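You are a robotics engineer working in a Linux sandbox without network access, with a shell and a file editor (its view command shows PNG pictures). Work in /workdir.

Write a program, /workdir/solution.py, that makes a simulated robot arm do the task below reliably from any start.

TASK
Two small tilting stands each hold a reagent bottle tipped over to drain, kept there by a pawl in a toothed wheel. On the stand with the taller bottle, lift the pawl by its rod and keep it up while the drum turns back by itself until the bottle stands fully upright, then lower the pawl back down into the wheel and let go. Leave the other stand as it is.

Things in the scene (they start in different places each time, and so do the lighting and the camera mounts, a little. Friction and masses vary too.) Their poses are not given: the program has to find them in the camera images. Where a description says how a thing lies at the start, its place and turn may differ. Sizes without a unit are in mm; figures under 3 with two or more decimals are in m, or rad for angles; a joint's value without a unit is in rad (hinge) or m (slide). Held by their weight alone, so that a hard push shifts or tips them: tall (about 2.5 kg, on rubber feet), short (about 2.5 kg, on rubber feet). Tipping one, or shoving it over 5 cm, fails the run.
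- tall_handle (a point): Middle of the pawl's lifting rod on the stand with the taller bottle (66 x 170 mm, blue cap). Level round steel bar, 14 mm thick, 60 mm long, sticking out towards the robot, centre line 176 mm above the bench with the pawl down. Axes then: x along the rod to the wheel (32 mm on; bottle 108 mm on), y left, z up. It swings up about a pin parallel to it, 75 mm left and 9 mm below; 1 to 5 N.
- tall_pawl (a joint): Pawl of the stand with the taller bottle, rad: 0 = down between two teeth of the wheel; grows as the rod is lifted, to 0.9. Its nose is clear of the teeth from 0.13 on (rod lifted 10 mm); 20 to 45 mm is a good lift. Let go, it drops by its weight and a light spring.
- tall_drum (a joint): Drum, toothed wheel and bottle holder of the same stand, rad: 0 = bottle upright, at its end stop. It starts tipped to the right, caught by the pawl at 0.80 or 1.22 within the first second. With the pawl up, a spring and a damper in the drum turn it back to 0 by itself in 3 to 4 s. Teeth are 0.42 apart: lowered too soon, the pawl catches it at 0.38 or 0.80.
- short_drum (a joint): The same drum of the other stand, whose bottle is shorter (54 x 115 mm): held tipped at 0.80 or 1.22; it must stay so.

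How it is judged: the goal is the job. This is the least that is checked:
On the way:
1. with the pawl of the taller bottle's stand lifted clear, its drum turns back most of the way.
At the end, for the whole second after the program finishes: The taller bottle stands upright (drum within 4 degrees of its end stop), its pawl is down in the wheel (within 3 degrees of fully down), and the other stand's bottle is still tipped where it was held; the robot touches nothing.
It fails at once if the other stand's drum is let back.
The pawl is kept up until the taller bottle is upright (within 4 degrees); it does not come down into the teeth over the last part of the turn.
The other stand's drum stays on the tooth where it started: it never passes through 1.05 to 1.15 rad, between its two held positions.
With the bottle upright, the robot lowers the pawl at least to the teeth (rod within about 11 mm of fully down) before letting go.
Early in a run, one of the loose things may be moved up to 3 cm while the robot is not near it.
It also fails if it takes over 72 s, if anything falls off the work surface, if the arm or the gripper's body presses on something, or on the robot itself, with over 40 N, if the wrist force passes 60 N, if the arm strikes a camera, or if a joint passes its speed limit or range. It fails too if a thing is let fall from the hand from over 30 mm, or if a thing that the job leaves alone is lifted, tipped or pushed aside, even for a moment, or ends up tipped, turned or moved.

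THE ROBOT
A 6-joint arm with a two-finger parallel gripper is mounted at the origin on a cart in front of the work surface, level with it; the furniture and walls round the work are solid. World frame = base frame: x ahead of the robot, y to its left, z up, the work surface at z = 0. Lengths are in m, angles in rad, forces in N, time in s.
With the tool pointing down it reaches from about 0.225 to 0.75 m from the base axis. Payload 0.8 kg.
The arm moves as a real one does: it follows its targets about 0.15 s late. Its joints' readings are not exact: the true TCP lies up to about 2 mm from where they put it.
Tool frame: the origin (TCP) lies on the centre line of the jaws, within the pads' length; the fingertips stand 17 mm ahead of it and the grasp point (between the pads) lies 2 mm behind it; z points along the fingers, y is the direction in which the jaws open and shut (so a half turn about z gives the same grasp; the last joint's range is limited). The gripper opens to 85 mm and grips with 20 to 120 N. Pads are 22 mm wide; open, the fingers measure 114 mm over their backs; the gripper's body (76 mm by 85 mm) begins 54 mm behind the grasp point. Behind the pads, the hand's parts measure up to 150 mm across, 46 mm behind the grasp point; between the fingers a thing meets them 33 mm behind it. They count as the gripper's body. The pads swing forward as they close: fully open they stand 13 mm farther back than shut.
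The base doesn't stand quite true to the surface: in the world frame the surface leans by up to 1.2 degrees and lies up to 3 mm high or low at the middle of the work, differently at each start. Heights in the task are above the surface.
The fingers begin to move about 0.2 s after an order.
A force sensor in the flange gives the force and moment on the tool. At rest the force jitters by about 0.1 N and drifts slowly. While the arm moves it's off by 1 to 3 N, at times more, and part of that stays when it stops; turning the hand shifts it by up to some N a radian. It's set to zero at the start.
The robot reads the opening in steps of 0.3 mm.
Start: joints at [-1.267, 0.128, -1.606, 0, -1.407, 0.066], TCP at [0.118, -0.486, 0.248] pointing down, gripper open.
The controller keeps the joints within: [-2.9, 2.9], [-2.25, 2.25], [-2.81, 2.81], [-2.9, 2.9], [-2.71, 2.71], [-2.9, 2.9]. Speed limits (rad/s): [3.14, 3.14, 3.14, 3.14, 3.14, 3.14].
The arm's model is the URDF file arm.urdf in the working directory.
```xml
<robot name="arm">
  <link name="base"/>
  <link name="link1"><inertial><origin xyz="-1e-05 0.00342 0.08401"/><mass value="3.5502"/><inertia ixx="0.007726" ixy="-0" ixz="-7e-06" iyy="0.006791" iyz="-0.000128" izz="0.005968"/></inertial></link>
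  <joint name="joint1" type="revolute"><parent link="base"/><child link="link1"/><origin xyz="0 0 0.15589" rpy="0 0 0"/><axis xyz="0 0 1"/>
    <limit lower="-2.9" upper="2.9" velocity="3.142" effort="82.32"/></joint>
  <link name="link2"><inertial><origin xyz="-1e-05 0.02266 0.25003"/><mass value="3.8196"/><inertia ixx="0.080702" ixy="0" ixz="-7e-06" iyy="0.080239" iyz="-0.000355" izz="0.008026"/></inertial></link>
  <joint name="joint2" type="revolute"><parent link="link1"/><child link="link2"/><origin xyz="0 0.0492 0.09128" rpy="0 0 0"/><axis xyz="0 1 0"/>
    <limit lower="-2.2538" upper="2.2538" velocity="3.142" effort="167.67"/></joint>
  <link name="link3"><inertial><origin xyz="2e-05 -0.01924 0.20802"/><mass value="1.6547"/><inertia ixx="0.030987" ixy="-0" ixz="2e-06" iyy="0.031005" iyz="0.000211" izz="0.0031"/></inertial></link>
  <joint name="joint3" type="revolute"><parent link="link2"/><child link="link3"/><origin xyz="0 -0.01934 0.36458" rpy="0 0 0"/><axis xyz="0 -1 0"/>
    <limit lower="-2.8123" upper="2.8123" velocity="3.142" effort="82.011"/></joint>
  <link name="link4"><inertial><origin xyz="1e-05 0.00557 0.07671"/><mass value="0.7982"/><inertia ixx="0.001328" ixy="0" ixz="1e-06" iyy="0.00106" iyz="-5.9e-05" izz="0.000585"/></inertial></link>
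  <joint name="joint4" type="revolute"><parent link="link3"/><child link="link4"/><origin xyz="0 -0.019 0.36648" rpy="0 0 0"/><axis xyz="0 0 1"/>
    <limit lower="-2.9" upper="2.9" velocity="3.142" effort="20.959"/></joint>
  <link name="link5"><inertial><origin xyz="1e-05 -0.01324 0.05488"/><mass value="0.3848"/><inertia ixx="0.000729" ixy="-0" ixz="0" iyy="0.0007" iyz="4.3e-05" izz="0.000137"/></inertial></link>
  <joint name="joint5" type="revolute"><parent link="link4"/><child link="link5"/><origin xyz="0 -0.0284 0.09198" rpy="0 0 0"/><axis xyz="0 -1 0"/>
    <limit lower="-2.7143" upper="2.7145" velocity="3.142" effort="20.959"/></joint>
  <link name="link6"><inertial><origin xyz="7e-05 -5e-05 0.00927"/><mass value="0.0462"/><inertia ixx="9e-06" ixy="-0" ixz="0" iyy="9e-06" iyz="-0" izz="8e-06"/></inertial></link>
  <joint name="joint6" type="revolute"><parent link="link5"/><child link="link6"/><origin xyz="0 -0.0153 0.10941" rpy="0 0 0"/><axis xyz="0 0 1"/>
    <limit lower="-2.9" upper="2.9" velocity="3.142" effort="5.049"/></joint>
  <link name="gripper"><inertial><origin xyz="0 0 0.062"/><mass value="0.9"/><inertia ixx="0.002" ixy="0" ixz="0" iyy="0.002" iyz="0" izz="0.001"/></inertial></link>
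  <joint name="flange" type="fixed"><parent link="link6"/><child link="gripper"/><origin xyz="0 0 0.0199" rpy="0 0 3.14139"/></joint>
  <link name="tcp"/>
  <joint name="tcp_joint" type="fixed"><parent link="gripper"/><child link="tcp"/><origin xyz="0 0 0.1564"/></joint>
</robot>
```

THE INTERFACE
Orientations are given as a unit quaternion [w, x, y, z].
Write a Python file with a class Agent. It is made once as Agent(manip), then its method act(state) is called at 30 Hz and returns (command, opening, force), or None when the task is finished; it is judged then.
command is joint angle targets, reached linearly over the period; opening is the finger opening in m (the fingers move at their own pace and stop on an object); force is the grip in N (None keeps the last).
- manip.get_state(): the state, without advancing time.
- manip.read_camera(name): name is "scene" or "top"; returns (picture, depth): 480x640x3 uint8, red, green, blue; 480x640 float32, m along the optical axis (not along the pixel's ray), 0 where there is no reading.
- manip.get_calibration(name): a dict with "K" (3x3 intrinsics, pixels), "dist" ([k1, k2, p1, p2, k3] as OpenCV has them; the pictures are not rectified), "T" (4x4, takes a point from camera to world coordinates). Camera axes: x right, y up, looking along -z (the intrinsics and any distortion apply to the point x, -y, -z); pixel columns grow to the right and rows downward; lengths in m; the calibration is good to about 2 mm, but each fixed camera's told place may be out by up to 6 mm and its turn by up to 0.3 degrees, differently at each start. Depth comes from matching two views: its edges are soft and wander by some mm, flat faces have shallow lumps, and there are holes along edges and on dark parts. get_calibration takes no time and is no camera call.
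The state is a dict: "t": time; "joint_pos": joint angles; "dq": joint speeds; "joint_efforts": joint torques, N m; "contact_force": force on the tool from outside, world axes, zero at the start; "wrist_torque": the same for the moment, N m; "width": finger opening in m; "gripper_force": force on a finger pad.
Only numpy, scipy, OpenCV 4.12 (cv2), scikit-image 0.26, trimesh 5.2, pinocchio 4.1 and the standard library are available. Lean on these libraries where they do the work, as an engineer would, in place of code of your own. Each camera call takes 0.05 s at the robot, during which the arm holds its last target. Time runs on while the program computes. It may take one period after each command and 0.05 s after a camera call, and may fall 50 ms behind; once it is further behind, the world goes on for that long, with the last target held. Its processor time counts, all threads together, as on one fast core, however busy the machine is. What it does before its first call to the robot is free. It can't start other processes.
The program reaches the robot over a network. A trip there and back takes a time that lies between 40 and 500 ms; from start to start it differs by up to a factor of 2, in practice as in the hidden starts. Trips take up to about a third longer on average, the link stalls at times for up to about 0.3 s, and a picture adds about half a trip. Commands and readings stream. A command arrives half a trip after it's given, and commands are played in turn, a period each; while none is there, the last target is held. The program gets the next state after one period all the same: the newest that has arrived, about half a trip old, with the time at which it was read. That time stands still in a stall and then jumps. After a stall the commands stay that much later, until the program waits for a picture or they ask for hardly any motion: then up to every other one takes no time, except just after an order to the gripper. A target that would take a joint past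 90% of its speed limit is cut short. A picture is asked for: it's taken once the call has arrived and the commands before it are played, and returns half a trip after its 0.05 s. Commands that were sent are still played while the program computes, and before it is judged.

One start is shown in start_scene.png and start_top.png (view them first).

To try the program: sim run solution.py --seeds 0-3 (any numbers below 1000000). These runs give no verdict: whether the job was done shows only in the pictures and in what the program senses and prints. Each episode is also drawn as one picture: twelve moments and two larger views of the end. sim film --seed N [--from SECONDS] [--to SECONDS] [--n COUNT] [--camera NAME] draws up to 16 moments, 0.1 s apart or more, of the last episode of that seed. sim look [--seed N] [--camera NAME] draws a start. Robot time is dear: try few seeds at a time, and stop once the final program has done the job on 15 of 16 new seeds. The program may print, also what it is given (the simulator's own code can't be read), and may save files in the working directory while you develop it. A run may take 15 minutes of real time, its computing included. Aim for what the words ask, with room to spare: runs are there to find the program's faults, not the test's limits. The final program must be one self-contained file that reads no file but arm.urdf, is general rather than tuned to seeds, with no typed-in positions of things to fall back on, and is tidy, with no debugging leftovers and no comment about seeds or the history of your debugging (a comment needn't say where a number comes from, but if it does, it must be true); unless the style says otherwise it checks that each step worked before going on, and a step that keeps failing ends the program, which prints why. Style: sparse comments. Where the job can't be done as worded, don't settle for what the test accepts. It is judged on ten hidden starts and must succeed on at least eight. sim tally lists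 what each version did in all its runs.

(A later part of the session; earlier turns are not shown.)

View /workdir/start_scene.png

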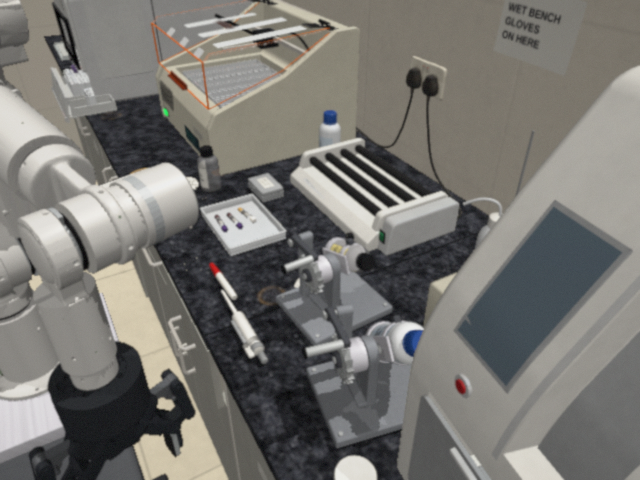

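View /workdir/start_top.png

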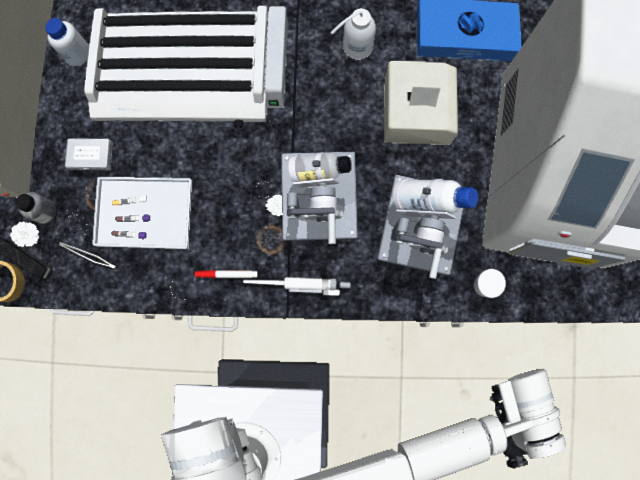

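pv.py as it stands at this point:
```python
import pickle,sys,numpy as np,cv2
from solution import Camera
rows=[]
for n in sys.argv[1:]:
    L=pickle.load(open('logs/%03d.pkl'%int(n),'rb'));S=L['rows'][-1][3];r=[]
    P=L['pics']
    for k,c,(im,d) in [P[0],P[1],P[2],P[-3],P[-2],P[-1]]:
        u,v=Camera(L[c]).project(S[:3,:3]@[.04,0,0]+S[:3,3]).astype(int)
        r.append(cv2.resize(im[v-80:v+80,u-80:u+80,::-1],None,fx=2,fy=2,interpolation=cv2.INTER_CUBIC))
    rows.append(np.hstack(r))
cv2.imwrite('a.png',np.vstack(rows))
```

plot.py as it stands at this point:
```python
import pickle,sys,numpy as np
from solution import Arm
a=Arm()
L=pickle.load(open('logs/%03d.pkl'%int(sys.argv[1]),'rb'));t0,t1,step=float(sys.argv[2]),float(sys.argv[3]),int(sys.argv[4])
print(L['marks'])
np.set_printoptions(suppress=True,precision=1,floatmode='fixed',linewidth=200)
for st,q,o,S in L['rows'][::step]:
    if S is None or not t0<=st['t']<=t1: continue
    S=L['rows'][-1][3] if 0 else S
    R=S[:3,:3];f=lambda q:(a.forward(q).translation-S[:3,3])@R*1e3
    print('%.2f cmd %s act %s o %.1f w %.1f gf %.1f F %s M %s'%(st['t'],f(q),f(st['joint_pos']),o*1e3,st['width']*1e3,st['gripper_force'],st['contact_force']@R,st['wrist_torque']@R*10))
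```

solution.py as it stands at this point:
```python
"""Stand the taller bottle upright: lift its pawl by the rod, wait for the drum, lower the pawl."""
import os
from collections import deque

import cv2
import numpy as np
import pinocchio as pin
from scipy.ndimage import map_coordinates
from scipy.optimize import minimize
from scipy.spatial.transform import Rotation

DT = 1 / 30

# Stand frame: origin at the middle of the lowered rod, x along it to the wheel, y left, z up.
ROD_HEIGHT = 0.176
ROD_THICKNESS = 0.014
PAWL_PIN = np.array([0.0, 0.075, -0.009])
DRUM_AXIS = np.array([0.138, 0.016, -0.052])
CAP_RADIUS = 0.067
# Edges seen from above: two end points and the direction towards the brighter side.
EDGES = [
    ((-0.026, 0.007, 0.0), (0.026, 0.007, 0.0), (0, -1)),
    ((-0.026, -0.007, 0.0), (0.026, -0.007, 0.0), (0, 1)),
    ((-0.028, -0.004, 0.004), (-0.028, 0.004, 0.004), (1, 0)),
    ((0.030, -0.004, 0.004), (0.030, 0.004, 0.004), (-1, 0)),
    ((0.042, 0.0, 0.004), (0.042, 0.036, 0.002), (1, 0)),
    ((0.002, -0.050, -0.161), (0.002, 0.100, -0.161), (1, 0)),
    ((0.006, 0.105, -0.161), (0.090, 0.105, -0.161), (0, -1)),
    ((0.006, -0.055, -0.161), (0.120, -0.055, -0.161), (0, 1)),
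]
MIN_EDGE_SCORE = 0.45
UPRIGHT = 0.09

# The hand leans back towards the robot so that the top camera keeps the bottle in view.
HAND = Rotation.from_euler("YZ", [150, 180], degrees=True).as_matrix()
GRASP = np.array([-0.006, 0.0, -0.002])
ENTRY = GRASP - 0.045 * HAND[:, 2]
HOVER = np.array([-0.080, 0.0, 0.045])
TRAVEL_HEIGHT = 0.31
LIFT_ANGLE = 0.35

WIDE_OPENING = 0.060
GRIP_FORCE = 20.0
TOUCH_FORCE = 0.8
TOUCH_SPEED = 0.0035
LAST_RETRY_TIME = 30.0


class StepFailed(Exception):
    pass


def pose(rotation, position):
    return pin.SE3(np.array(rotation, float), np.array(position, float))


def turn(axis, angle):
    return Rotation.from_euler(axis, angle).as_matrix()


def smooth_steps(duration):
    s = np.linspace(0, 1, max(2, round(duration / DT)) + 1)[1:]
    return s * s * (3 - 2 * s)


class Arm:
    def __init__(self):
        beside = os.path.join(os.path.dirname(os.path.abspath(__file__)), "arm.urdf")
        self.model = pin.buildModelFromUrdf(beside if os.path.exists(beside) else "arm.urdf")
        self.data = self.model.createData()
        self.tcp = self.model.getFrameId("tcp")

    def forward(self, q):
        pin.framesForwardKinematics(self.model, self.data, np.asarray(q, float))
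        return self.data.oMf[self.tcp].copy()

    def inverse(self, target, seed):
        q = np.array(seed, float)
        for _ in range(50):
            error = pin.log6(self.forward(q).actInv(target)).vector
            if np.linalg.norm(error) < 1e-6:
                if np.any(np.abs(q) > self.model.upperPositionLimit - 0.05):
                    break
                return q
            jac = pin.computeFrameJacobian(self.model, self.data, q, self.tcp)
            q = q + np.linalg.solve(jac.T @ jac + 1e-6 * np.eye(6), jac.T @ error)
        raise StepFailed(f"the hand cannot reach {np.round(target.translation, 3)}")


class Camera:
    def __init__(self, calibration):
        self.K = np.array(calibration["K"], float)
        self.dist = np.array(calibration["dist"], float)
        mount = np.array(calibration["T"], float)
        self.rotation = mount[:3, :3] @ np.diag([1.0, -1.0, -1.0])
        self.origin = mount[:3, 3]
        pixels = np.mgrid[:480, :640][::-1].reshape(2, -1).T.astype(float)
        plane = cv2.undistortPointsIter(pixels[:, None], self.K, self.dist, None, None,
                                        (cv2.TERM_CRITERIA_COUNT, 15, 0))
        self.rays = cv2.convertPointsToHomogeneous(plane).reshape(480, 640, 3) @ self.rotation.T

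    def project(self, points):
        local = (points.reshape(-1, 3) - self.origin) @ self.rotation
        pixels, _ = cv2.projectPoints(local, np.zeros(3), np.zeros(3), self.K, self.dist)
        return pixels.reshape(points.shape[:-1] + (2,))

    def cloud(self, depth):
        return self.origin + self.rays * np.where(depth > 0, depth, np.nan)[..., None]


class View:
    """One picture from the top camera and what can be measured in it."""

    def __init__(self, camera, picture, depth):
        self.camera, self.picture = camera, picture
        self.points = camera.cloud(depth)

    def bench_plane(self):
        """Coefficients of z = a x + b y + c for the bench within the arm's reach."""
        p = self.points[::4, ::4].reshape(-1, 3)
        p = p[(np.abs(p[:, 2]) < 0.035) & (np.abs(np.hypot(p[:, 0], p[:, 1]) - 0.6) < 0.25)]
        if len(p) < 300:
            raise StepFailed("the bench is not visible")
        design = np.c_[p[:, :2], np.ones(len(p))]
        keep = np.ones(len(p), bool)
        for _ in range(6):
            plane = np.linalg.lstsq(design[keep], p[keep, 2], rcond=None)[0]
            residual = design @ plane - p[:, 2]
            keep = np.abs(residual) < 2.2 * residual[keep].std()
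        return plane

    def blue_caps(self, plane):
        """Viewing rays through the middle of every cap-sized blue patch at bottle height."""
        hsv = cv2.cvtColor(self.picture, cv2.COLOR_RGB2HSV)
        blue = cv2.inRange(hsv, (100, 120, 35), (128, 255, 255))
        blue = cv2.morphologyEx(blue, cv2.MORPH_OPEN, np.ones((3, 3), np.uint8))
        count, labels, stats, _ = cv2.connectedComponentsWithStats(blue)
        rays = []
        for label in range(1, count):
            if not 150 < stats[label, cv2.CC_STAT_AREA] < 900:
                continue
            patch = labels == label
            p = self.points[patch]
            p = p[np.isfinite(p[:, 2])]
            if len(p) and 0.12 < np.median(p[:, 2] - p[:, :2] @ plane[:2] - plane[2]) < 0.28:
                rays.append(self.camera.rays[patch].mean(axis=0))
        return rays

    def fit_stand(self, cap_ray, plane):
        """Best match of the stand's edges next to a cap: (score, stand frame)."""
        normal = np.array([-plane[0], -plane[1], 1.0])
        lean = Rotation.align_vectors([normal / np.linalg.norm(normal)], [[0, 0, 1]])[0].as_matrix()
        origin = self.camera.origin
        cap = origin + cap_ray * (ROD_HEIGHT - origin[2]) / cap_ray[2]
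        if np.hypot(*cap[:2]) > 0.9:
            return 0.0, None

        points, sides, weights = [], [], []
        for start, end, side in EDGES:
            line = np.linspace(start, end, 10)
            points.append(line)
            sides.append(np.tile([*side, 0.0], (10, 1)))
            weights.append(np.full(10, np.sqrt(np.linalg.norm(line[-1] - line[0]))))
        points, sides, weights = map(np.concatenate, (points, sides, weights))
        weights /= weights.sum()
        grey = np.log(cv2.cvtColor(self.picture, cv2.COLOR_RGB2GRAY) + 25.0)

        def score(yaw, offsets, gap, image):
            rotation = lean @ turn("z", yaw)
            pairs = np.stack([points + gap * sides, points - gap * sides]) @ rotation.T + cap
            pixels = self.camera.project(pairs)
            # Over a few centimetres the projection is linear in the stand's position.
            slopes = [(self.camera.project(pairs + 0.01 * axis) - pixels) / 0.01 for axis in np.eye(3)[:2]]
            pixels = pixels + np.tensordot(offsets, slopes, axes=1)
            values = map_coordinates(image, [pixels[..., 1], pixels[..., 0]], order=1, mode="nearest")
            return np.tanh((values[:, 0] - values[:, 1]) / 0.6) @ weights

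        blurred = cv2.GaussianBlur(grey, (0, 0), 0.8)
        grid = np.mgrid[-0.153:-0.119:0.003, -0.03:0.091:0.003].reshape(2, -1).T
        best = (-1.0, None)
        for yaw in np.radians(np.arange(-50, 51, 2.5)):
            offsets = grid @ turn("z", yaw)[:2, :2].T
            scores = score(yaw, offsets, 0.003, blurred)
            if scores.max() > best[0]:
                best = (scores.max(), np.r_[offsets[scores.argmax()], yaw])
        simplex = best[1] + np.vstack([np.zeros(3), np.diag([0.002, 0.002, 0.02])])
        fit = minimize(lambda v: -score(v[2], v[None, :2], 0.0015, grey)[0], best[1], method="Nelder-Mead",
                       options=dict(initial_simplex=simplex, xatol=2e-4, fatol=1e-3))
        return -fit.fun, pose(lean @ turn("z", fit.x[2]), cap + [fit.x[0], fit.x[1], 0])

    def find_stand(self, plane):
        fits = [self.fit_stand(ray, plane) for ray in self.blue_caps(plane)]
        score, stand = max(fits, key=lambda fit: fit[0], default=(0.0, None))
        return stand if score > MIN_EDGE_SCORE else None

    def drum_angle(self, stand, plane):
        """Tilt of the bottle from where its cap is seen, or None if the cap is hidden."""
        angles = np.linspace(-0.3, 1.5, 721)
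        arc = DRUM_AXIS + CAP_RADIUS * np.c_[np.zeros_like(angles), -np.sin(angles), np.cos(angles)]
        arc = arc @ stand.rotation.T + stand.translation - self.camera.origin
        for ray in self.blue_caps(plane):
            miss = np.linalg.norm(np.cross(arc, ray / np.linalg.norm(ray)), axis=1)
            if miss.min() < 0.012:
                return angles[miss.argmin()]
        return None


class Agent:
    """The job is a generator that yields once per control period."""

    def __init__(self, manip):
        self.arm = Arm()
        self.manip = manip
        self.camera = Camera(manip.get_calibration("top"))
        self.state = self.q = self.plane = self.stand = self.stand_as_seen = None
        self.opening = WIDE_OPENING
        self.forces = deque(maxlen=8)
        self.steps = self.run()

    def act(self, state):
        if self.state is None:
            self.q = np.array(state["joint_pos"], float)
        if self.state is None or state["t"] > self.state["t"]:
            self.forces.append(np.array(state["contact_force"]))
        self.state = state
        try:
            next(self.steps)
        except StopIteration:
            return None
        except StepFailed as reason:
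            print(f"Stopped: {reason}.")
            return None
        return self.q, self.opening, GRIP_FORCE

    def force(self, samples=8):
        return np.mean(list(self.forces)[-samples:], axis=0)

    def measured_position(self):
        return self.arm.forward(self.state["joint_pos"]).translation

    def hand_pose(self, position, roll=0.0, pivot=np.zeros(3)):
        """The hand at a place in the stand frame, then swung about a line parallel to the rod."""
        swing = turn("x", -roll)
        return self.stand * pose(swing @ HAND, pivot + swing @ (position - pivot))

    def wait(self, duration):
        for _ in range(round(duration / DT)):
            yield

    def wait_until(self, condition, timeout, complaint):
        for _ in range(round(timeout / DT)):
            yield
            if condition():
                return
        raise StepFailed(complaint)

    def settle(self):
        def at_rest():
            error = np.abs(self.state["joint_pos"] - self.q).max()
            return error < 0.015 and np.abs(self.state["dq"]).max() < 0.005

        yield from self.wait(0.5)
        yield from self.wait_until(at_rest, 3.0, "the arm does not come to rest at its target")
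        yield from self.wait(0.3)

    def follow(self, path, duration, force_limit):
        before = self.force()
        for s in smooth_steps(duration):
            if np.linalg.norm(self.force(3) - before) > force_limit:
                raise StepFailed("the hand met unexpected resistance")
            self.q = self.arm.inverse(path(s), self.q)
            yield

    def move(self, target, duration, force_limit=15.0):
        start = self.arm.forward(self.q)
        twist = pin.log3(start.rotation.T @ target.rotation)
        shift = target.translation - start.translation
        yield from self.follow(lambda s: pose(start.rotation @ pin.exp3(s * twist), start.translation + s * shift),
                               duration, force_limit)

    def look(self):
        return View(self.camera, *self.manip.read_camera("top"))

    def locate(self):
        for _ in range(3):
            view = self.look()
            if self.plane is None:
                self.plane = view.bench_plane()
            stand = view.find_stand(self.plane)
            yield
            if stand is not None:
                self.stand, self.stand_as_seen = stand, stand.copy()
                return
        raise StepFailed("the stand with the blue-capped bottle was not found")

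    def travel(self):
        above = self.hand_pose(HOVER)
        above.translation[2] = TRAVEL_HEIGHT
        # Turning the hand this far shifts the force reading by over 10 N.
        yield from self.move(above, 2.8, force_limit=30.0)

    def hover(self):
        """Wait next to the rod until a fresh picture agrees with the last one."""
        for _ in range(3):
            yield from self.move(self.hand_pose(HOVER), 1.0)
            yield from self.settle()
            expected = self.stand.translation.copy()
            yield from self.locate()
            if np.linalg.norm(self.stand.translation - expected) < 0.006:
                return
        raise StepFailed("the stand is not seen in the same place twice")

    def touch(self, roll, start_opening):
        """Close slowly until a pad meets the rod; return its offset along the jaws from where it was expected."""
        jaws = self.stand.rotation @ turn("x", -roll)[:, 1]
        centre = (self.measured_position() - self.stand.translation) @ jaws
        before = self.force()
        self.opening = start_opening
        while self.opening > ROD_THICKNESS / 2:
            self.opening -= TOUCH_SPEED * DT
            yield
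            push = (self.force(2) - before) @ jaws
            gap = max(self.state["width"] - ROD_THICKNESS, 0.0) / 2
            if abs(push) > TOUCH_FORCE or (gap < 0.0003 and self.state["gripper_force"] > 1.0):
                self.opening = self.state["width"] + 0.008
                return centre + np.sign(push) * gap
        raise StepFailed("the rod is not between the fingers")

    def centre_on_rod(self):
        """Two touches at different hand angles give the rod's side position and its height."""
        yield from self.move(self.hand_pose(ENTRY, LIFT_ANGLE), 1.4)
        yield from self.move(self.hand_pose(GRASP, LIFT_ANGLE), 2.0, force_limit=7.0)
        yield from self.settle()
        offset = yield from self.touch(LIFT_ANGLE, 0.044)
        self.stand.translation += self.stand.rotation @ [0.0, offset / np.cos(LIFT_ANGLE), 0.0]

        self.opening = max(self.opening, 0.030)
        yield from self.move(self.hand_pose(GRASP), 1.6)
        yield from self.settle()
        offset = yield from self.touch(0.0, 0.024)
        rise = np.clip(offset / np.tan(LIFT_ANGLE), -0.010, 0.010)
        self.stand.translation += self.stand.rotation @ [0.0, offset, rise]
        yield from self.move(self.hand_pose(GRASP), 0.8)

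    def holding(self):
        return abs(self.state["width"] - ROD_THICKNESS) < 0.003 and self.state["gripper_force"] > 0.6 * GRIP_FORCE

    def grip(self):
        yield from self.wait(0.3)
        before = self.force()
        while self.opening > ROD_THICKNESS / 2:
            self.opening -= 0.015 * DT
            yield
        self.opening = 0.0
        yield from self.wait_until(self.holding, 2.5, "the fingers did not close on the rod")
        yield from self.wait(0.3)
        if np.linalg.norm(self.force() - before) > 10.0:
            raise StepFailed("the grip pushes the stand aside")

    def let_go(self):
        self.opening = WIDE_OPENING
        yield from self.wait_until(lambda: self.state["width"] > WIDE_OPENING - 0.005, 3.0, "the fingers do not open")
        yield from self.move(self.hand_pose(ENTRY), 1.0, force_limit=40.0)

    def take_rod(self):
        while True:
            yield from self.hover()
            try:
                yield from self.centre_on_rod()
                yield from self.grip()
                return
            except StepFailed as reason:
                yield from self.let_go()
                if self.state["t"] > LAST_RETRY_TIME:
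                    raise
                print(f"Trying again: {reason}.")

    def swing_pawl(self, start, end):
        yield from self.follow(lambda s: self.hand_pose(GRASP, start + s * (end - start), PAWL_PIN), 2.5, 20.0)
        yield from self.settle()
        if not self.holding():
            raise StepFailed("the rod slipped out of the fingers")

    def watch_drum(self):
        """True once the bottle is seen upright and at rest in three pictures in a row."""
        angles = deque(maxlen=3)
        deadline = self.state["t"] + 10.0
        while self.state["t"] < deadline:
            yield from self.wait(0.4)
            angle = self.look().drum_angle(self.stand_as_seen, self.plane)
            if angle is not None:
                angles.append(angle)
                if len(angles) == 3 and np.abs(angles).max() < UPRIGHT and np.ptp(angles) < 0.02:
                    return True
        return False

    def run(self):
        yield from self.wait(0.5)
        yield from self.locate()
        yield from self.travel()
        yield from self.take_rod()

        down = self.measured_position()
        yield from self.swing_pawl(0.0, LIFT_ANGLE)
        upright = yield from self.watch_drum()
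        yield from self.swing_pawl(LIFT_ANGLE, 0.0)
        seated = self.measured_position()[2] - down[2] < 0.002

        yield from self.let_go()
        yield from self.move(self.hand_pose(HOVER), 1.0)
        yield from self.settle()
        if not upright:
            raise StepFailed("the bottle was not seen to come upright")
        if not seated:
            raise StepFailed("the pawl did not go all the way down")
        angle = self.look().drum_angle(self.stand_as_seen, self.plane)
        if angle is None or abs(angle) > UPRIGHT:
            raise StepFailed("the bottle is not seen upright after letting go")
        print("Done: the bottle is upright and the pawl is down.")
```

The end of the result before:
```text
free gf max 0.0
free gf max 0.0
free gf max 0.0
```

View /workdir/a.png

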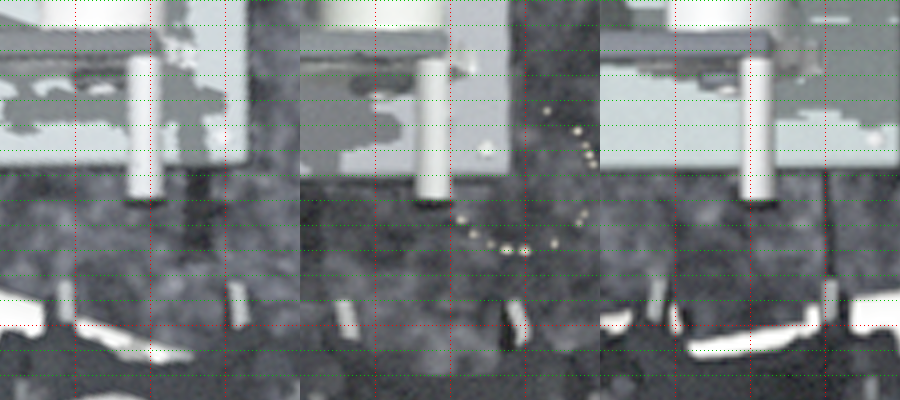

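```bash
cd /workdir; python3 - <<'E'
s=open('solution.py').read()
a=s.index('        before = self.force()\n        self.opening = start_opening');b=s.index('        raise StepFailed("the rod is not between')
s=s[:a]+'''        free_force, free_width = self.force(), self.state["width"]
        self.opening = start_opening
        while self.opening > ROD_THICKNESS / 2:
            self.opening -= TOUCH_SPEED * DT
            yield
            # The pad tells when the contact begins; the wrist, which drifts, only tells on which side.
            if self.state["gripper_force"] < PAD_NOISE:
                free_force, free_width = self.force(), self.state["width"]
                continue
            push = (self.force(2) - free_force) @ jaws
            gap = max(free_width - ROD_THICKNESS, 0.0) / 2
            if abs(push) > TOUCH_FORCE or gap < 0.0004:
                self.opening = free_width + 0.008
                yield from self.wait(0.2)
                return centre + np.sign(push) * gap
'''+s[b:]
s=s.replace('TOUCH_FORCE = 0.8','PAD_NOISE = 0.15\nTOUCH_FORCE = 0.8').replace('GRASP = np.array([-0.006','GRASP = np.array([-0.002')
open('solution.py','w').write(s)
E
cat solution.py logtail.py > dev.py; sim run dev.py --seeds 1; sim run dev.py --seeds 10-13
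```

```text
seed 1: ran (40.77 s, 0.36 s of it while the program computed)
  peaks (forces smoothed over 0.04 s; joint_speed as a share of its limit): {'wrist_N': 4.32, 'joint_speed': 0.17}
  printed:
    fit 0.61 [ 0.4899 -0.2986  0.176 ] [0.005 0.016 0.044] 0.8
    fit 0.61 [ 0.4901 -0.2985  0.176 ] [0.005 0.016 0.042] 0.7925
    -0.012 -0.012 -0.012 -0.015 Done: the bottle is upright and the pawl is down.
    /workdir/logs/006.pkl [(10.9, 'probe'), (16.0, 'touch -8.1'), (18.6, 'probe'), (22.1, 'touch 0.7'), (22.9, 'grip'), (24.7, 'swing'), (28.2, 'dF [-2.   4.  -2.2]'), (30.5, 'swing'), (34.4, 'dF [-0.2 -5.1  4.3]')]
seed 1 drawn, picture: /workdir/pics/film_13_1.png
1 run
seed 10: ran (47.13 s, 0.53 s of it while the program computed)
  peaks (forces smoothed over 0.04 s; joint_speed as a share of its limit): {'wrist_N': 6.02, 'joint_speed': 0.19}
  printed:
    fit 0.58 [ 0.4736 -0.3164  0.176 ] [0.016 0.011 0.124] 1.125
    fit 0.58 [ 0.4735 -0.3164  0.176 ] [0.016 0.011 0.122] 1.115
    -0.015 -0.015 -0.017 -0.015 Done: the bottle is upright and the pawl is down.
    /workdir/logs/009.pkl [(11.8, 'probe'), (20.2, 'touch -2.3'), (23.0, 'probe'), (26.6, 'touch 0.7'), (27.5, 'grip'), (29.5, 'swing'), (33.1, 'dF [-1.9  1.  -0.3]'), (35.8, 'swing'), (40.0, 'dF [ 0.3 -1.2  1.2]')]
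seed 11: ran (45.32 s, 0.42 s of it while the program computed)
  peaks (forces smoothed over 0.04 s; joint_speed as a share of its limit): {'wrist_N': 7.31, 'joint_speed': 0.24}
  printed:
    fit 0.64 [ 0.4497 -0.1041  0.176 ] [-0.005 -0.003 -0.214] 0.8
    fit 0.65 [ 0.4499 -0.1041  0.176 ] [-0.005 -0.003 -0.214] 0.8025
    -0.005 -0.005 -0.005 -0.005 Done: the bottle is upright and the pawl is down.
    /workdir/logs/010.pkl [(11.4, 'probe'), (19.7, 'touch 2.4'), (22.4, 'probe'), (25.6, 'touch -1.1'), (26.4, 'grip'), (28.3, 'swing'), (31.9, 'dF [-3.2 -2.5 -1. ]'), (34.4, 'swing'), (38.6, 'dF [-0.7 -1.1  2.2]')]
seed 12: ran (40.99 s, 0.47 s of it while the program computed)
  peaks (forces smoothed over 0.04 s; joint_speed as a share of its limit): {'wrist_N': 5.84, 'joint_speed': 0.22}
  printed:
    fit 0.66 [ 0.4851 -0.3246  0.176 ] [-0.004 -0.017 -0.14 ] 1.09
    fit 0.66 [ 0.4851 -0.3246  0.176 ] [-0.004 -0.017 -0.139] 1.0925
    -0.012 -0.012 -0.012 -0.015 Done: the bottle is upright and the pawl is down.
    /workdir/logs/007.pkl [(10.8, 'probe'), (17.4, 'touch -5.3'), (19.9, 'probe'), (22.6, 'touch 1.7'), (23.4, 'grip'), (25.3, 'swing'), (28.7, 'dF [-2.9  0.2  0.8]'), (31.0, 'swing'), (34.9, 'dF [-0.8 -2.7  2.3]')]
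seed 13: ran (42.35 s, 0.43 s of it while the program computed)
  peaks (forces smoothed over 0.04 s; joint_speed as a share of its limit): {'wrist_N': 8.54, 'joint_speed': 0.31}
  printed:
    fit 0.60 [ 0.5002 -0.0236  0.176 ] [ 0.007  0.013 -0.195] 0.7849999999999999
    fit 0.60 [ 0.5001 -0.0236  0.176 ] [ 0.007  0.013 -0.194] 0.7875000000000001
    -0.017 -0.017 -0.017 -0.017 Done: the bottle is upright and the pawl is down.
    /workdir/logs/008.pkl [(10.8, 'probe'), (18.1, 'touch -3.8'), (20.8, 'probe'), (24.3, 'touch 0.6'), (25.1, 'grip'), (26.9, 'swing'), (30.4, 'dF [-2.2 -0.1 -0.5]'), (32.5, 'swing'), (36.3, 'dF [-3.1 -3.4  2.3]')]
seed 10 drawn, picture: /workdir/pics/film_17_10.png
seed 11 drawn, picture: /workdir/pics/film_17_11.png
seed 12 drawn, picture: /workdir/pics/film_17_12.png
seed 13 drawn, picture: /workdir/pics/film_17_13.png
4 run
```

```bash
cd /workdir; python3 pv.py 9 10 7 8; python3 plot.py 8 0 45 12
```

View /workdir/a.png

View /workdir/pics/film_17_13.png

```text
[(10.8083, 'probe'), (18.0583, 'touch -3.8'), (20.8167, 'probe'), (24.325, 'touch 0.6'), (25.15, 'grip'), (26.8917, 'swing'), (30.35, 'dF [-2.2 -0.1 -0.5]'), (32.5333, 'swing'), (36.3083, 'dF [-3.1 -3.4  2.3]')]
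1.48 cmd [-280.0 -510.2   74.0] act [-286.6 -527.1   72.1] o 60.0 w 59.9 gf 0.0 F [ 0.1  0.0 -0.1] M [-0.0  0.0 -0.0]
1.88 cmd [-254.5 -444.7   81.6] act [-282.1 -515.3   73.7] o 60.0 w 59.9 gf 0.0 F [-1.0 -1.0  0.9] M [ 0.1  0.2 -0.1]
2.27 cmd [-216.4 -346.8   92.9] act [-261.1 -462.1   79.9] o 60.0 w 59.9 gf 0.0 F [ 1.6 -1.9 -0.2] M [-0.0  0.4 -0.3]
2.67 cmd [-172.9 -235.0  105.7] act [-225.2 -370.1   90.7] o 60.0 w 59.9 gf 0.0 F [-0.5 -1.6 -0.8] M [0.3 1.0 0.2]
3.05 cmd [-131.2 -127.9  118.1] act [-185.0 -267.0  102.5] o 60.0 w 59.9 gf 0.0 F [-1.1 -0.6 -1.1] M [0.3 1.6 0.3]
3.48 cmd [-98.5 -43.9 127.8] act [-140.0 -150.6  115.8] o 60.0 w 59.9 gf 0.0 F [-2.1  0.5 -0.7] M [0.2 2.3 0.4]
3.88 cmd [-81.9  -1.4 132.7] act [-105.8  -60.0  125.5] o 60.0 w 59.9 gf 0.0 F [-0.6 -2.5 -2.6] M [-0.2  2.7  0.8]
4.28 cmd [-80.9   0.5 113.9] act [-85.2  -6.8 131.7] o 60.0 w 59.9 gf 0.0 F [-0.5 -3.4 -1.4] M [-0.3  2.7  0.8]
4.67 cmd [-80.3   0.1  64.0] act [-80.7   0.4 123.0] o 60.0 w 59.9 gf 0.0 F [ 0.1 -2.2 -0.5] M [-0.4  2.9  0.6]
5.08 cmd [-80.0  -0.0  45.0] act [-80.4   0.1  74.3] o 60.0 w 59.9 gf 0.0 F [ 0.8 -3.4 -0.9] M [-0.5  2.9  0.7]
5.43 cmd [-80.0  -0.0  45.0] act [-80.2  -0.0  45.9] o 60.0 w 59.9 gf 0.0 F [-0.3 -2.4 -1.3] M [-0.4  3.0  0.7]
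5.86 cmd [-80.0  -0.0  45.0] act [-79.9   0.1  45.2] o 60.0 w 59.9 gf 0.0 F [ 0.6 -2.5 -0.7] M [-0.4  2.9  0.6]
6.78 cmd [-72.0   1.9  43.5] act [-80.0   0.1  45.0] o 60.0 w 59.9 gf 0.0 F [ 0.2 -2.0 -0.5] M [-0.3  3.0  0.5]
7.28 cmd [-50.3   6.8  39.5] act [-76.9   0.5  44.2] o 60.0 w 59.9 gf 0.0 F [-0.0 -2.4 -0.9] M [-0.4  3.0  0.6]
7.62 cmd [-29.8  11.5  35.7] act [-62.6   4.0  41.5] o 60.0 w 59.9 gf 0.0 F [-0.4 -3.2 -0.4] M [0.1 3.0 0.6]
8.07 cmd [-24.2  12.5  34.3] act [-36.7  10.1  36.5] o 60.0 w 59.9 gf 0.0 F [-0.7 -1.9 -0.1] M [1.2 3.2 0.4]
8.42 cmd [-20.6  10.3  28.3] act [-25.4  12.7  34.6] o 60.0 w 59.9 gf 0.0 F [ 1.0 -0.8 -0.3] M [1.8 2.9 0.4]
8.84 cmd [-14.4   6.7  18.3] act [-22.1  11.9  31.9] o 60.0 w 59.9 gf 0.0 F [-0.2 -1.1  0.2] M [1.7 3.3 0.3]
9.28 cmd [-7.8  2.8  7.6] act [-16.2   7.8  21.4] o 60.0 w 59.9 gf 0.0 F [-0.1 -1.8 -0.1] M [1.7 3.2 0.4]
9.66 cmd [-3.1 -0.0 -0.1] act [-10.0   4.1  11.1] o 60.0 w 59.9 gf 0.0 F [ 0.5 -0.8 -0.0] M [1.7 3.1 0.2]
10.07 cmd [-2.0 -0.7 -1.9] act [-4.4  0.7  1.9] o 60.0 w 59.9 gf 0.0 F [-0.3 -0.3 -0.4] M [1.8 3.1 0.1]
10.49 cmd [-2.0 -0.7 -1.9] act [-2.0 -0.6 -1.8] o 60.0 w 59.9 gf 0.0 F [-0.1 -1.0  0.1] M [1.8 3.2 0.2]
10.88 cmd [-2.0 -0.7 -1.9] act [-2.0 -0.6 -1.8] o 43.6 w 59.9 gf 0.0 F [-0.1 -1.0 -0.3] M [1.7 3.2 0.3]
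11.28 cmd [-2.0 -0.7 -1.9] act [-2.0 -0.6 -1.9] o 42.2 w 59.9 gf 0.0 F [ 0.1 -0.7 -0.1] M [1.8 3.1 0.2]
11.62 cmd [-2.0 -0.7 -1.9] act [-2.0 -0.8 -1.9] o 40.8 w 42.9 gf 0.0 F [-0.3 -0.8 -0.1] M [1.8 3.2 0.2]
12.07 cmd [-2.0 -0.7 -1.9] act [-2.0 -0.7 -1.9] o 39.4 w 41.4 gf 0.0 F [-0.0 -1.1 -0.1] M [1.7 3.2 0.2]
12.43 cmd [-2.0 -0.7 -1.9] act [-2.0 -0.7 -1.9] o 38.0 w 40.1 gf 0.0 F [-0.2 -1.0 -0.3] M [1.8 3.2 0.2]
12.88 cmd [-2.0 -0.7 -1.9] act [-2.0 -0.7 -1.9] o 36.6 w 38.6 gf 0.0 F [-0.0 -1.0 -0.1] M [1.8 3.2 0.3]
13.21 cmd [-2.0 -0.7 -1.9] act [-2.0 -0.7 -1.9] o 35.2 w 37.5 gf 0.0 F [-0.3 -0.8 -0.1] M [1.7 3.3 0.2]
13.51 cmd [-2.0 -0.7 -1.9] act [-2.0 -0.7 -1.9] o 33.8 w 36.5 gf 0.0 F [-0.1 -1.2 -0.0] M [1.8 3.3 0.3]
14.09 cmd [-2.0 -0.7 -1.9] act [-2.0 -0.7 -1.9] o 32.4 w 34.7 gf 0.0 F [-0.4 -1.1 -0.1] M [1.7 3.2 0.3]
14.47 cmd [-2.0 -0.7 -1.9] act [-2.0 -0.8 -1.9] o 31.0 w 33.4 gf 0.0 F [-0.2 -1.1 -0.1] M [1.8 3.2 0.2]
14.83 cmd [-2.0 -0.7 -1.9] act [-2.0 -0.8 -1.9] o 29.6 w 32.1 gf 0.0 F [ 0.0 -1.2 -0.3] M [1.8 3.2 0.3]
15.28 cmd [-2.0 -0.7 -1.9] act [-2.0 -0.7 -1.9] o 28.2 w 30.6 gf 0.0 F [-0.1 -0.9 -0.2] M [1.8 3.2 0.2]
15.68 cmd [-2.0 -0.7 -1.9] act [-2.0 -0.7 -1.9] o 26.8 w 29.3 gf 0.0 F [-0.2 -1.0 -0.3] M [1.7 3.3 0.2]
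16.07 cmd [-2.0 -0.7 -1.9] act [-2.0 -0.8 -1.9] o 25.4 w 27.8 gf 0.0 F [-0.1 -1.2 -0.3] M [1.8 3.1 0.3]
16.48 cmd [-2.0 -0.7 -1.9] act [-2.0 -0.8 -1.9] o 24.0 w 26.5 gf 0.0 F [-0.2 -1.2 -0.4] M [1.8 3.2 0.2]
16.88 cmd [-2.0 -0.7 -1.9] act [-2.0 -0.8 -1.9] o 22.6 w 24.9 gf 0.0 F [-0.0 -1.1 -0.3] M [1.8 3.2 0.3]
17.26 cmd [-2.0 -0.7 -1.9] act [-2.0 -0.7 -1.9] o 21.2 w 23.6 gf 0.0 F [ 0.0 -1.0 -0.2] M [1.7 3.2 0.3]
17.65 cmd [-2.0 -0.7 -1.9] act [-2.0 -0.7 -1.9] o 19.8 w 22.4 gf 0.0 F [-0.1 -1.0 -0.1] M [1.8 3.2 0.2]
18.06 cmd [-2.0 -0.7 -1.9] act [-1.9 -1.0 -1.9] o 29.6 w 20.8 gf 0.8 F [-1.1 -2.2  1.5] M [-0.6  3.8 -1.3]
18.47 cmd [-2.0  3.0 -1.9] act [-2.0  2.5 -1.9] o 30.0 w 19.5 gf 1.8 F [-2.1 -4.1  2.3] M [-3.8  3.9 -3.2]
18.88 cmd [-2.0  1.9 -1.9] act [-2.0  3.2 -2.5] o 30.0 w 30.1 gf 0.0 F [ 0.7 -0.9 -0.3] M [1.8 3.3 0.3]
19.27 cmd [-2.0  0.7 -2.0] act [-2.1  2.5 -2.0] o 30.0 w 30.1 gf 0.0 F [ 0.6 -1.5  0.1] M [1.2 3.0 0.4]
19.69 cmd [-2.0  0.0 -2.0] act [-2.1  1.1 -2.0] o 30.0 w 30.1 gf 0.0 F [ 0.5 -2.4 -1.0] M [0.5 2.9 0.4]
20.07 cmd [-2.0  0.0 -2.0] act [-2.4 -0.1 -2.4] o 30.0 w 30.1 gf 0.0 F [-0.0 -2.1 -1.2] M [-0.2  2.8  0.5]
20.48 cmd [-2.0  0.0 -2.0] act [-2.2 -0.1 -2.3] o 30.0 w 30.1 gf 0.0 F [ 0.9 -2.4 -0.7] M [-0.4  2.9  0.5]
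20.85 cmd [-2.0  0.0 -2.0] act [-2.0  0.1 -2.1] o 23.8 w 30.1 gf 0.0 F [ 0.8 -2.8 -1.2] M [-0.5  2.8  0.7]
21.27 cmd [-2.0  0.0 -2.0] act [-2.0 -0.0 -2.0] o 22.4 w 30.1 gf 0.0 F [ 0.7 -2.6 -1.2] M [-0.4  2.8  0.6]
21.51 cmd [-2.0  0.0 -2.0] act [-2.0 -0.0 -2.0] o 21.0 w 23.4 gf 0.0 F [ 0.9 -2.5 -1.1] M [-0.5  2.9  0.5]
22.07 cmd [-2.0  0.0 -2.0] act [-2.0 -0.0 -1.9] o 19.6 w 22.1 gf 0.0 F [ 1.0 -2.7 -0.8] M [-0.4  2.9  0.6]
22.46 cmd [-2.0  0.0 -2.0] act [-2.0 -0.0 -1.9] o 18.2 w 20.8 gf 0.0 F [ 1.1 -2.5 -0.8] M [-0.5  2.8  0.6]
22.88 cmd [-2.0  0.0 -2.0] act [-2.0 -0.0 -1.9] o 16.8 w 19.3 gf 0.0 F [ 1.2 -2.6 -0.9] M [-0.4  2.9  0.6]
23.23 cmd [-2.0  0.0 -2.0] act [-2.0 -0.0 -1.9] o 15.4 w 18.0 gf 0.0 F [ 1.0 -2.4 -0.8] M [-0.4  2.9  0.6]
23.68 cmd [-2.0  0.0 -2.0] act [-2.0 -0.0 -1.9] o 14.0 w 16.4 gf 0.0 F [ 1.1 -2.4 -0.9] M [-0.5  2.9  0.7]
24.07 cmd [-2.0  0.0 -2.0] act [-2.0 -0.0 -1.9] o 12.6 w 15.2 gf 0.2 F [ 1.1 -2.2 -1.1] M [0.2 2.8 1.0]
24.48 cmd [-2.0 -0.6 -3.6] act [-1.8 -0.5 -3.6] o 23.2 w 13.9 gf 5.7 F [ 1.1 -1.3 -1.3] M [1.8 2.5 2.7]
24.87 cmd [-2.0 -0.1 -2.4] act [-1.8 -0.5 -3.6] o 23.2 w 17.0 gf 0.0 F [ 0.4 -2.9 -1.5] M [-0.7  2.7  0.6]
25.24 cmd [-2.0 -0.0 -2.0] act [-1.8 -0.6 -3.1] o 23.2 w 23.1 gf 0.0 F [ 0.6 -3.0 -1.3] M [-0.5  2.8  0.7]
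25.64 cmd [-2.0 -0.0 -2.0] act [-2.0 -0.3 -2.1] o 19.2 w 23.1 gf 0.0 F [ 0.8 -2.9 -1.0] M [-0.5  2.8  0.6]
26.09 cmd [-2.0 -0.0 -2.0] act [-2.0 -0.0 -2.0] o 13.2 w 21.3 gf 0.0 F [ 0.7 -2.3 -0.9] M [-0.4  3.0  0.6]
26.46 cmd [-2.0 -0.0 -2.0] act [-2.0  0.0 -2.0] o 7.2 w 15.7 gf 0.0 F [ 0.7 -2.3 -0.8] M [-0.4  3.0  0.6]
26.86 cmd [-2.0 -0.0 -2.0] act [-2.0 -0.1 -1.9] o 0.0 w 13.4 gf 19.6 F [-0.7 -3.1 -0.5] M [-1.3  3.6  1.4]
27.27 cmd [-2.0  0.2 -0.2] act [-2.1 -0.1 -2.0] o 0.0 w 13.4 gf 19.6 F [-0.4 -3.0 -0.4] M [-1.2  3.6  1.3]
27.69 cmd [-2.0  0.9  4.3] act [-2.1  0.0 -1.2] o 0.0 w 13.4 gf 19.5 F [ 2.1 -3.0 -3.1] M [-0.5  2.9  1.8]
28.07 cmd [-2.0  2.2 10.2] act [-2.1  0.5  2.2] o 0.0 w 13.4 gf 19.5 F [ 1.1 -2.8 -3.4] M [-0.5  3.9  1.3]
28.48 cmd [-2.0  4.0 16.1] act [-2.1  1.5  7.9] o 0.0 w 13.4 gf 19.7 F [-1.0 -2.8 -1.9] M [-1.2  5.0  0.6]
28.85 cmd [-2.0  5.8 20.8] act [-2.1  3.0 13.3] o 0.0 w 13.4 gf 19.8 F [-1.5 -3.6 -0.8] M [-1.2  5.5  0.0]
29.27 cmd [-2.0  6.9 23.2] act [-2.1  5.0 18.9] o 0.0 w 13.4 gf 19.8 F [-1.6 -3.7 -1.8] M [-1.1  6.3 -0.7]
29.68 cmd [-2.0  6.9 23.3] act [-2.1  6.6 22.4] o 0.0 w 13.4 gf 19.8 F [-2.0 -3.8 -1.2] M [-1.0  7.2 -1.4]
30.08 cmd [-2.0  6.9 23.3] act [-2.1  6.9 23.2] o 0.0 w 13.4 gf 19.8 F [-2.7 -3.2 -0.9] M [-0.8  8.1 -1.6]
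30.49 cmd [-2.0  6.9 23.3] act [-2.1  6.9 23.2] o 0.0 w 13.4 gf 19.8 F [-3.1 -3.2 -1.0] M [-0.9  8.6 -1.9]
31.33 cmd [-2.0  6.9 23.3] act [-2.1  6.9 23.2] o 0.0 w 13.4 gf 19.9 F [-3.1 -3.3 -0.9] M [-1.1  8.9 -2.1]
32.25 cmd [-2.0  6.9 23.3] act [-2.0  6.9 23.3] o 0.0 w 13.4 gf 19.9 F [-3.2 -3.5 -0.6] M [-1.2  9.0 -2.0]
33.12 cmd [-2.0  6.8 23.0] act [-2.0  6.9 23.3] o 0.0 w 13.4 gf 19.9 F [-3.0 -3.4 -0.7] M [-1.1  9.0 -2.1]
33.50 cmd [-2.0  5.5 20.1] act [-2.0  6.9 23.1] o 0.0 w 13.4 gf 19.9 F [-3.9 -4.6  0.3] M [-3.1  9.3 -3.6]
33.93 cmd [-2.0  3.7 15.2] act [-2.0  5.8 20.7] o 0.0 w 13.4 gf 20.0 F [-5.9 -4.6  0.9] M [-4.0 11.2 -4.5]
34.30 cmd [-2.0  1.9  9.2] act [-1.9  4.1 16.5] o 0.0 w 13.4 gf 20.0 F [-5.5 -5.8  0.7] M [-4.4 10.9 -3.7]
34.70 cmd [-2.0  0.7  3.4] act [-1.9  2.4 11.2] o 0.0 w 13.4 gf 20.0 F [-5.7 -4.9 -0.3] M [-4.9 10.7 -3.2]
35.13 cmd [-2.0  0.1 -0.7] act [-1.9  0.9  4.8] o 0.0 w 13.4 gf 20.0 F [-4.5 -5.5 -0.1] M [-5.3 10.3 -2.3]
35.52 cmd [-2.0  0.0 -2.0] act [-1.9  0.2  0.2] o 0.0 w 13.4 gf 20.0 F [-5.2 -5.8  0.1] M [-5.5 10.4 -1.7]
35.92 cmd [-2.0  0.0 -2.0] act [-1.8 -0.1 -1.6] o 0.0 w 13.4 gf 20.2 F [-6.3 -6.6  1.6] M [-6.2 11.2 -1.4]
36.28 cmd [-2.0  0.0 -2.0] act [-1.8 -0.1 -1.6] o 0.0 w 13.4 gf 20.2 F [-6.2 -6.8  1.5] M [-6.7 11.2 -1.6]
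36.73 cmd [-2.0  0.0 -2.0] act [-1.8 -0.1 -1.6] o 60.0 w 13.4 gf 20.2 F [-6.3 -7.0  1.5] M [-6.9 11.2 -1.6]
37.12 cmd [-2.0  0.0 -2.0] act [-0.6  0.9 -0.8] o 60.0 w 50.1 gf 0.0 F [ 0.0 -2.8 -1.0] M [-0.5  2.9  0.7]
37.51 cmd [-8.9  0.0  9.9] act [-1.3  0.5 -1.5] o 60.0 w 59.9 gf 0.0 F [ 0.3 -2.4 -1.1] M [-0.4  3.0  0.6]
37.88 cmd [-21.4   0.0  31.6] act [-5.5 -0.6  4.6] o 60.0 w 59.9 gf 0.0 F [-0.4 -2.1 -1.2] M [-0.4  2.8  0.5]
38.33 cmd [-28.6  -0.0  37.6] act [-20.3  -0.1  28.3] o 60.0 w 59.9 gf 0.0 F [ 0.7 -2.7 -1.7] M [-0.5  2.8  0.7]
38.73 cmd [-57.8  -0.0  41.8] act [-26.1   0.3  37.9] o 60.0 w 59.9 gf 0.0 F [ 1.1 -2.9 -1.0] M [-0.4  2.4  0.7]
39.13 cmd [-79.8  -0.0  45.0] act [-53.4   0.1  41.3] o 60.0 w 59.9 gf 0.0 F [ 0.6 -3.6 -1.2] M [-0.5  2.8  0.7]
39.37 cmd [-80.0  -0.0  45.0] act [-70.8   0.1  43.9] o 60.0 w 59.9 gf 0.0 F [ 0.3 -1.5 -2.2] M [-0.4  2.8  0.5]
39.90 cmd [-80.0  -0.0  45.0] act [-79.9  -0.0  44.8] o 60.0 w 59.9 gf 0.0 F [ 0.3 -2.6 -1.6] M [-0.5  2.8  0.6]
```

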